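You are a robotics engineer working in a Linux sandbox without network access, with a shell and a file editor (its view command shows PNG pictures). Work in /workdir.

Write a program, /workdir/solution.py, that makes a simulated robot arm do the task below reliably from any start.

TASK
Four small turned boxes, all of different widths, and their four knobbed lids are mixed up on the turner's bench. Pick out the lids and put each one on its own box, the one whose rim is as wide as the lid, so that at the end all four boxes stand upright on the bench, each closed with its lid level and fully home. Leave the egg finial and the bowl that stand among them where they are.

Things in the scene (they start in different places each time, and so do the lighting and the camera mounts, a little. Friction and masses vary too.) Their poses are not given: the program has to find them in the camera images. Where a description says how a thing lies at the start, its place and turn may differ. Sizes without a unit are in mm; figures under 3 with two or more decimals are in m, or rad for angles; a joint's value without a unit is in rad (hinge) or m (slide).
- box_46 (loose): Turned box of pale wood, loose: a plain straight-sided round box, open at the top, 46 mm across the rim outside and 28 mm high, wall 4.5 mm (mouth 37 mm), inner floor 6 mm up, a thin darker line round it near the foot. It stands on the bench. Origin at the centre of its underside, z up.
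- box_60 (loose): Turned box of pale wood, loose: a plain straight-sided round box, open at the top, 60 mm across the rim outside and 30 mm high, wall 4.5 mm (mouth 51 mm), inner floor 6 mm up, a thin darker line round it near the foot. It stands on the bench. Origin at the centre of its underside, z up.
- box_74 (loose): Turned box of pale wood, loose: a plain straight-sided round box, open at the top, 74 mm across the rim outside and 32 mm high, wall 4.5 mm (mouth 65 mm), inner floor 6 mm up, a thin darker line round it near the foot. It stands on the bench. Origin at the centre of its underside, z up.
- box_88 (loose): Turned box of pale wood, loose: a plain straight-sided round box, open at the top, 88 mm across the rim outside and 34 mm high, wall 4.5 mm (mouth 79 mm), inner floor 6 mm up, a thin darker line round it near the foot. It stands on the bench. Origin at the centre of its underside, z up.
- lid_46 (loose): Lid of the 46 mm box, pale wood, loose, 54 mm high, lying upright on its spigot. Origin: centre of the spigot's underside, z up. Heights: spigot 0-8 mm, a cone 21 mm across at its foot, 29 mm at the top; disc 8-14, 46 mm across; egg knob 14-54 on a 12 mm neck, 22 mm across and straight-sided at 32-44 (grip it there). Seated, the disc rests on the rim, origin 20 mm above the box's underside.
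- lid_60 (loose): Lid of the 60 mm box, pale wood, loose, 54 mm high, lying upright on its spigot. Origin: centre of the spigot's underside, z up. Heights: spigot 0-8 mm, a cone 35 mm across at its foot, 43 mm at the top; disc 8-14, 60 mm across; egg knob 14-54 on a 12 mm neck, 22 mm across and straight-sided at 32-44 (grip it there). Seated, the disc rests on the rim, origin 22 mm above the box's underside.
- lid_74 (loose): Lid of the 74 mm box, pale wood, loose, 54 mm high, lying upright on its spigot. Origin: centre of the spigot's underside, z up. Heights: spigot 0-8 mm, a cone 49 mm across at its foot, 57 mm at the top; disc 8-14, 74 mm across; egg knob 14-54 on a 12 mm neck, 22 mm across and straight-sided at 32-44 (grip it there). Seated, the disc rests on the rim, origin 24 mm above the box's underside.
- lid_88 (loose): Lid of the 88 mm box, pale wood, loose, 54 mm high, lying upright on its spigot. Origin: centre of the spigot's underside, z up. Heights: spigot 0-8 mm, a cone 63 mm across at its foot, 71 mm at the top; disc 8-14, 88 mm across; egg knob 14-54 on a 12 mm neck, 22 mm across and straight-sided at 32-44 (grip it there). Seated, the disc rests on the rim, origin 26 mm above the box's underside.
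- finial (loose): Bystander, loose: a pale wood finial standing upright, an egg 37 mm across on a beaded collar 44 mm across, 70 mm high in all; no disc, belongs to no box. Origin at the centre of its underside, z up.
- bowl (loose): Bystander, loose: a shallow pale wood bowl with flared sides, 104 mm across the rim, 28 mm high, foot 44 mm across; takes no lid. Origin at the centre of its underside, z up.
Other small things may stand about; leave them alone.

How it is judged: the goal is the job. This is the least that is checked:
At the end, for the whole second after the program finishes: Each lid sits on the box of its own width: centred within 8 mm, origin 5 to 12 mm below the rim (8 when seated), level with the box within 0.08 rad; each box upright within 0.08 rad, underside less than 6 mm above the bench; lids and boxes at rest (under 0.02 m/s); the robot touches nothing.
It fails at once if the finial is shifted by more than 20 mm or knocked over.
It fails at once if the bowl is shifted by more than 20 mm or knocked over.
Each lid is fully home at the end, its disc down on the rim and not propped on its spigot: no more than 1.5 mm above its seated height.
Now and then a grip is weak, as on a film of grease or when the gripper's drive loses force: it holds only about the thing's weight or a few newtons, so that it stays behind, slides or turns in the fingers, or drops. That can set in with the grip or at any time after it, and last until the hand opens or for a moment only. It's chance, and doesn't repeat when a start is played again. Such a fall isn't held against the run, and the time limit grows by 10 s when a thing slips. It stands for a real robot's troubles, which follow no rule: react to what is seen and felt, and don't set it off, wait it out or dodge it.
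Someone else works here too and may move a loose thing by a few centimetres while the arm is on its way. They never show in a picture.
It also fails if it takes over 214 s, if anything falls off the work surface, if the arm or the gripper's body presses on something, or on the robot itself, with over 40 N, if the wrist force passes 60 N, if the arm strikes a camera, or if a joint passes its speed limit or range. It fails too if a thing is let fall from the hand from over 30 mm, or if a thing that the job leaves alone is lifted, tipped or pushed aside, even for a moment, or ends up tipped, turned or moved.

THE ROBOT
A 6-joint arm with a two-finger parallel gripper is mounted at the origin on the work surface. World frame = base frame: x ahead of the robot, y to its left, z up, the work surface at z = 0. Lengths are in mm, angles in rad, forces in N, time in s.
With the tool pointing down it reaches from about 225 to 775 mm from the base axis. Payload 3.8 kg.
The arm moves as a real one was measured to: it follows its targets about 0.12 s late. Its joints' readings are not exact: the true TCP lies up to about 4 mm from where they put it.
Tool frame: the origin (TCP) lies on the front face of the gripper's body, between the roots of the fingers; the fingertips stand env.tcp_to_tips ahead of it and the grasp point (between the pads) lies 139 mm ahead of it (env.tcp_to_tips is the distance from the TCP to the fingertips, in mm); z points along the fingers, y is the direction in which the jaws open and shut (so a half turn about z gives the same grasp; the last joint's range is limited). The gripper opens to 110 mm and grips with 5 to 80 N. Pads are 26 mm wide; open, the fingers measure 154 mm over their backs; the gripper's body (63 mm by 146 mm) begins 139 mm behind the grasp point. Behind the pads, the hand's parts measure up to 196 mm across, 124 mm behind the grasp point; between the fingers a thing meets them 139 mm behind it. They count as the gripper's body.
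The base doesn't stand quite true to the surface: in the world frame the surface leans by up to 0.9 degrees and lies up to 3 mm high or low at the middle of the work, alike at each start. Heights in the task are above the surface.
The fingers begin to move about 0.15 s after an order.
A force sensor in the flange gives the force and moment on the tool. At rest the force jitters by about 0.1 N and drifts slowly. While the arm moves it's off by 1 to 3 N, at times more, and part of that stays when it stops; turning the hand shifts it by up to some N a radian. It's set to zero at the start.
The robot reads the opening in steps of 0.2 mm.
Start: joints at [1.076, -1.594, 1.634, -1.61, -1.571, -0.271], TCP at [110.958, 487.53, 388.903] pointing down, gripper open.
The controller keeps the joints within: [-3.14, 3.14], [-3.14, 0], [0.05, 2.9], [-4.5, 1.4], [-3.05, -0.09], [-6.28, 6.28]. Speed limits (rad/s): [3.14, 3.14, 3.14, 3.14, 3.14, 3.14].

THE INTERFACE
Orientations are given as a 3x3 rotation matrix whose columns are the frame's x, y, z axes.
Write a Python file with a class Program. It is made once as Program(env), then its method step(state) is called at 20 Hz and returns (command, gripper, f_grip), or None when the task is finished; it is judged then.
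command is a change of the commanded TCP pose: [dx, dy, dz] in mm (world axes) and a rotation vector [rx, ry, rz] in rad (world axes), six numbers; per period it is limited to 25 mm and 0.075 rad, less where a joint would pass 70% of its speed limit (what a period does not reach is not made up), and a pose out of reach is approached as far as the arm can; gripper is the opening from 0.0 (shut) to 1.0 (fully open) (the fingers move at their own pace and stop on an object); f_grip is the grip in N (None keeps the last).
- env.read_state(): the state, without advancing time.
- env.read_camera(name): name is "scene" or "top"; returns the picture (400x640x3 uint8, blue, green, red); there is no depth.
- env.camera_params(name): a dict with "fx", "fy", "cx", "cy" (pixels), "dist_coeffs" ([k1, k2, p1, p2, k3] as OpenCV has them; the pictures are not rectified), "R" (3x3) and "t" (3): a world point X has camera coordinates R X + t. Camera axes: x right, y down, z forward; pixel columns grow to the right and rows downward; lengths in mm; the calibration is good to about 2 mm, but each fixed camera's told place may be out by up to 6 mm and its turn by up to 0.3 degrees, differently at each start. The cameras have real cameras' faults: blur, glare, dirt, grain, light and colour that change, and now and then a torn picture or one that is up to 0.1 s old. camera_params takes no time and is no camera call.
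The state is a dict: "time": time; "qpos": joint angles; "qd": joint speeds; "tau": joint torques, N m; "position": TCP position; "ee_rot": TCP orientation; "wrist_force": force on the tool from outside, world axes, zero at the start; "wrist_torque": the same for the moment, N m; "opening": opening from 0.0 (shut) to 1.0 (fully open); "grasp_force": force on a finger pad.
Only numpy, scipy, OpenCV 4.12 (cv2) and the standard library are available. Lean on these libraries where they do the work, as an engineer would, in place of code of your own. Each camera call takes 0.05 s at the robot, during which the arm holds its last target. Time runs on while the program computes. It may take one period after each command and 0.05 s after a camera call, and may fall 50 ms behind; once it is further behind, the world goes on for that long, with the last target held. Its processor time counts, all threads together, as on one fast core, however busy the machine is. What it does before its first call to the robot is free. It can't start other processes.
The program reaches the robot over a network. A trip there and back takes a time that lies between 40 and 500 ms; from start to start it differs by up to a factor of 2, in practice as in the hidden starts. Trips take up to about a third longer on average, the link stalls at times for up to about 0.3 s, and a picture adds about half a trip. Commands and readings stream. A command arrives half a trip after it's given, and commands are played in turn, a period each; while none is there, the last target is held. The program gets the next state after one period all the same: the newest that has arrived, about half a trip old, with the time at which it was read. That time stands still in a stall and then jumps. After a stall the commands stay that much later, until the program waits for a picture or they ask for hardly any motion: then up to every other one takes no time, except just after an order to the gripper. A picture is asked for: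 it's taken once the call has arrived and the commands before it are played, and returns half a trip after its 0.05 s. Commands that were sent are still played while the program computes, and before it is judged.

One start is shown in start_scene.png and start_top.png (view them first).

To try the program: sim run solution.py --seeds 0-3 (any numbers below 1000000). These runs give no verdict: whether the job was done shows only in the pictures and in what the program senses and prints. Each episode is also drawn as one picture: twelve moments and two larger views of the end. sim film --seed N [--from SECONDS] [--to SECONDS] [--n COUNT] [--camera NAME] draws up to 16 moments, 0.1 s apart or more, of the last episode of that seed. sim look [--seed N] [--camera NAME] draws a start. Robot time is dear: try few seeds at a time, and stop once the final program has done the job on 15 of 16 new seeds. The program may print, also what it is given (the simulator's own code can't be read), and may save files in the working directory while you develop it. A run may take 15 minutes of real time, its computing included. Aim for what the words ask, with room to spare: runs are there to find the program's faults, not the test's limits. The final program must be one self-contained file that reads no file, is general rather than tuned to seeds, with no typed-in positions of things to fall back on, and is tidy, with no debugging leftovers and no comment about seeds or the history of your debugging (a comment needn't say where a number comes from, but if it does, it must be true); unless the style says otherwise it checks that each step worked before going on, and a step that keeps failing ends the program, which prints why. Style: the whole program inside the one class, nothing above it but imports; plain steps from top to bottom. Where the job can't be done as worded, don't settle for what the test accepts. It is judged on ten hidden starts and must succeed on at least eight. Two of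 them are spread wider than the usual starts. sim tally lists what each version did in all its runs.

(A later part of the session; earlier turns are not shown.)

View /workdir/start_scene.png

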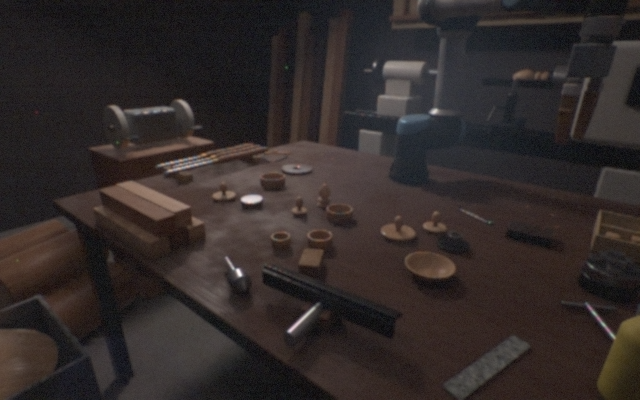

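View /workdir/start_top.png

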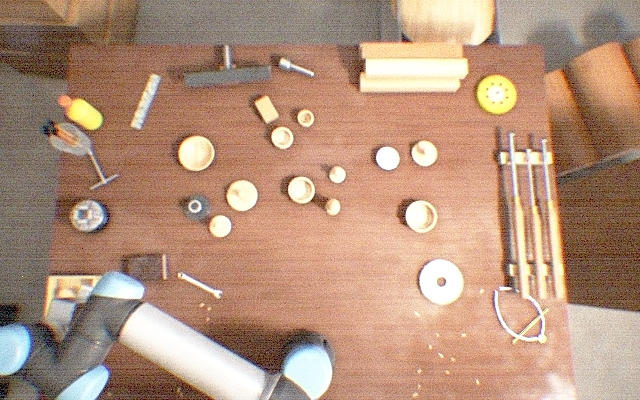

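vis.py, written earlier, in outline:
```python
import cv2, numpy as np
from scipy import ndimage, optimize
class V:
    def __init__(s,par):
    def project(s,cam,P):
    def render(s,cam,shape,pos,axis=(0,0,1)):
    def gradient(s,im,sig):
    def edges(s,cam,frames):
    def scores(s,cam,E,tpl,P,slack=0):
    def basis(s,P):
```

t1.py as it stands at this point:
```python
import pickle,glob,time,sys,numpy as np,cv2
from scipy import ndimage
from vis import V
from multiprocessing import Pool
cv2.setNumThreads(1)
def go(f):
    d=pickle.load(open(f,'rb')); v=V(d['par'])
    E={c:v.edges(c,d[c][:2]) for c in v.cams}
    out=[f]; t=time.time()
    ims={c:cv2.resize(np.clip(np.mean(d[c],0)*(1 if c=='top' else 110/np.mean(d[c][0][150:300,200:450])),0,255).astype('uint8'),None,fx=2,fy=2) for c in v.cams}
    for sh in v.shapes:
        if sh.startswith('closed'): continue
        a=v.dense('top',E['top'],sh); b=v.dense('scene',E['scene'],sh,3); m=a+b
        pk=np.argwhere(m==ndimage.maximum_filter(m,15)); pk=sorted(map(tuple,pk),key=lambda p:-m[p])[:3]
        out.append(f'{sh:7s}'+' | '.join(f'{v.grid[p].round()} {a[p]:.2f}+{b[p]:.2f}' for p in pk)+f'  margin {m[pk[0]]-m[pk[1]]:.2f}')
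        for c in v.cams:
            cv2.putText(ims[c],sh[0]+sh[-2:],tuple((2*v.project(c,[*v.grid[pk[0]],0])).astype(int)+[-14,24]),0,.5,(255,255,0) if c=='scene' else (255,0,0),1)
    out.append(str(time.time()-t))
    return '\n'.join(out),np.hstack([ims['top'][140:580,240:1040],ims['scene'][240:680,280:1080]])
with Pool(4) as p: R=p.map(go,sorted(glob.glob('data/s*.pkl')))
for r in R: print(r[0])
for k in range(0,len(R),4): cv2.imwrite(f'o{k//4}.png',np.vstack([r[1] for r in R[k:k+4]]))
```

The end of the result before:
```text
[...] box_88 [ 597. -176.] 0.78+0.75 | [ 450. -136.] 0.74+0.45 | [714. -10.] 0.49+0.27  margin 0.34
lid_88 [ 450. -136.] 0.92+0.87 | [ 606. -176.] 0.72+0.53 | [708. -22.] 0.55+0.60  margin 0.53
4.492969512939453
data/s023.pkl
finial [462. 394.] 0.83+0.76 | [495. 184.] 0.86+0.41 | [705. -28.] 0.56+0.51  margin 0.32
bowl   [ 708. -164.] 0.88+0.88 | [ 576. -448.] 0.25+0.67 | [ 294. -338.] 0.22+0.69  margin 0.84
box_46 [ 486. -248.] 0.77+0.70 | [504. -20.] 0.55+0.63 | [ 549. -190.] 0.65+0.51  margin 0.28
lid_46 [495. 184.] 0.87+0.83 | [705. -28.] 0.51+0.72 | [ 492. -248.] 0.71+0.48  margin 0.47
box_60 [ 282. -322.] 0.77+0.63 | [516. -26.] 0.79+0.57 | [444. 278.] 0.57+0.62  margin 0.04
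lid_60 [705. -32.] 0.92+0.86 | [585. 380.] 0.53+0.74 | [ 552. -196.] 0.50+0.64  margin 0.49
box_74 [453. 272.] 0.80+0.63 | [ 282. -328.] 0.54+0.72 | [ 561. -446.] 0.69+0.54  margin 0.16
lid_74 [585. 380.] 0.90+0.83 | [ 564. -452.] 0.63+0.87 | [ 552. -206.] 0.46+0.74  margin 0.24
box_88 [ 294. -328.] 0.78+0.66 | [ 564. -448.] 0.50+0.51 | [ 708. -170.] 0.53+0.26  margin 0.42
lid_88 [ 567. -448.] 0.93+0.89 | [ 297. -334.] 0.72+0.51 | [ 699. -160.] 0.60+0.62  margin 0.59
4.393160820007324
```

```bash
cd /workdir; cat > t2.py <<'E'
import pickle,glob,time,sys,numpy as np,cv2
from scipy import ndimage
from vis import V
from multiprocessing import Pool
cv2.setNumThreads(1)
def go(f):
    d=pickle.load(open(f,'rb')); v=V(d['par'])
    E={c:v.edges(c,d[c]) for c in v.cams}
    M={sh:v.dense('top',E['top'],sh)+v.dense('scene',E['scene'],sh,3) for sh in v.shapes if not sh.startswith('closed')}
    res={}
    rad=lambda s:max(p[0] for p in v.shapes[s])
    while M:
        sh=max(M,key=lambda k:M[k].max()); m=M.pop(sh); p=v.grid[np.unravel_index(m.argmax(),m.shape)]; res[sh]=p
        for k in M: M[k][np.linalg.norm(v.grid-p,axis=2)<rad(sh)+rad(k)-5]=-1
    ims={c:cv2.resize(np.clip(np.mean(d[c],0)*(1 if c=='top' else 110/np.mean(d[c][0][150:300,200:450])),0,255).astype('uint8'),None,fx=2,fy=2) for c in v.cams}
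    for sh,p in res.items():
        for c in v.cams:
            cv2.putText(ims[c],sh[0]+sh[-2:],tuple((2*v.project(c,[*p,0])).astype(int)+[-14,24]),0,.5,(255,255,0) if c=='scene' else (255,0,0),1)
    crops=[]
    for sh in('box_46','box_74','box_88','lid_60','finial'):
      for c in v.cams:
        u=v.project(c,[*res[sh],18]); crops.append(cv2.getRectSubPix(cv2.resize(ims[c],None,fx=1.5,fy=1.5,interpolation=cv2.INTER_CUBIC),(150,130),tuple(map(float,u*3))))
    return res,np.hstack([ims['top'][140:580,240:1040],ims['scene'][240:680,280:1080]]),np.hstack(crops)
with Pool(4) as p: R=p.map(go,sorted(glob.glob('data/s*.pkl')))
pickle.dump([r[0] for r in R],open('labels.pkl','wb'))
for k in range(0,len(R),4): cv2.imwrite(f'o{k//4}.png',np.vstack([r[1] for r in R[k:k+4]]))
for k in range(0,len(R),12): cv2.imwrite(f'c{k//12}.png',np.vstack([r[2] for r in R[k:k+12]]))
E
OMP_NUM_THREADS=1 python3 t2.py
```

View /workdir/c0.png

View /workdir/c1.png

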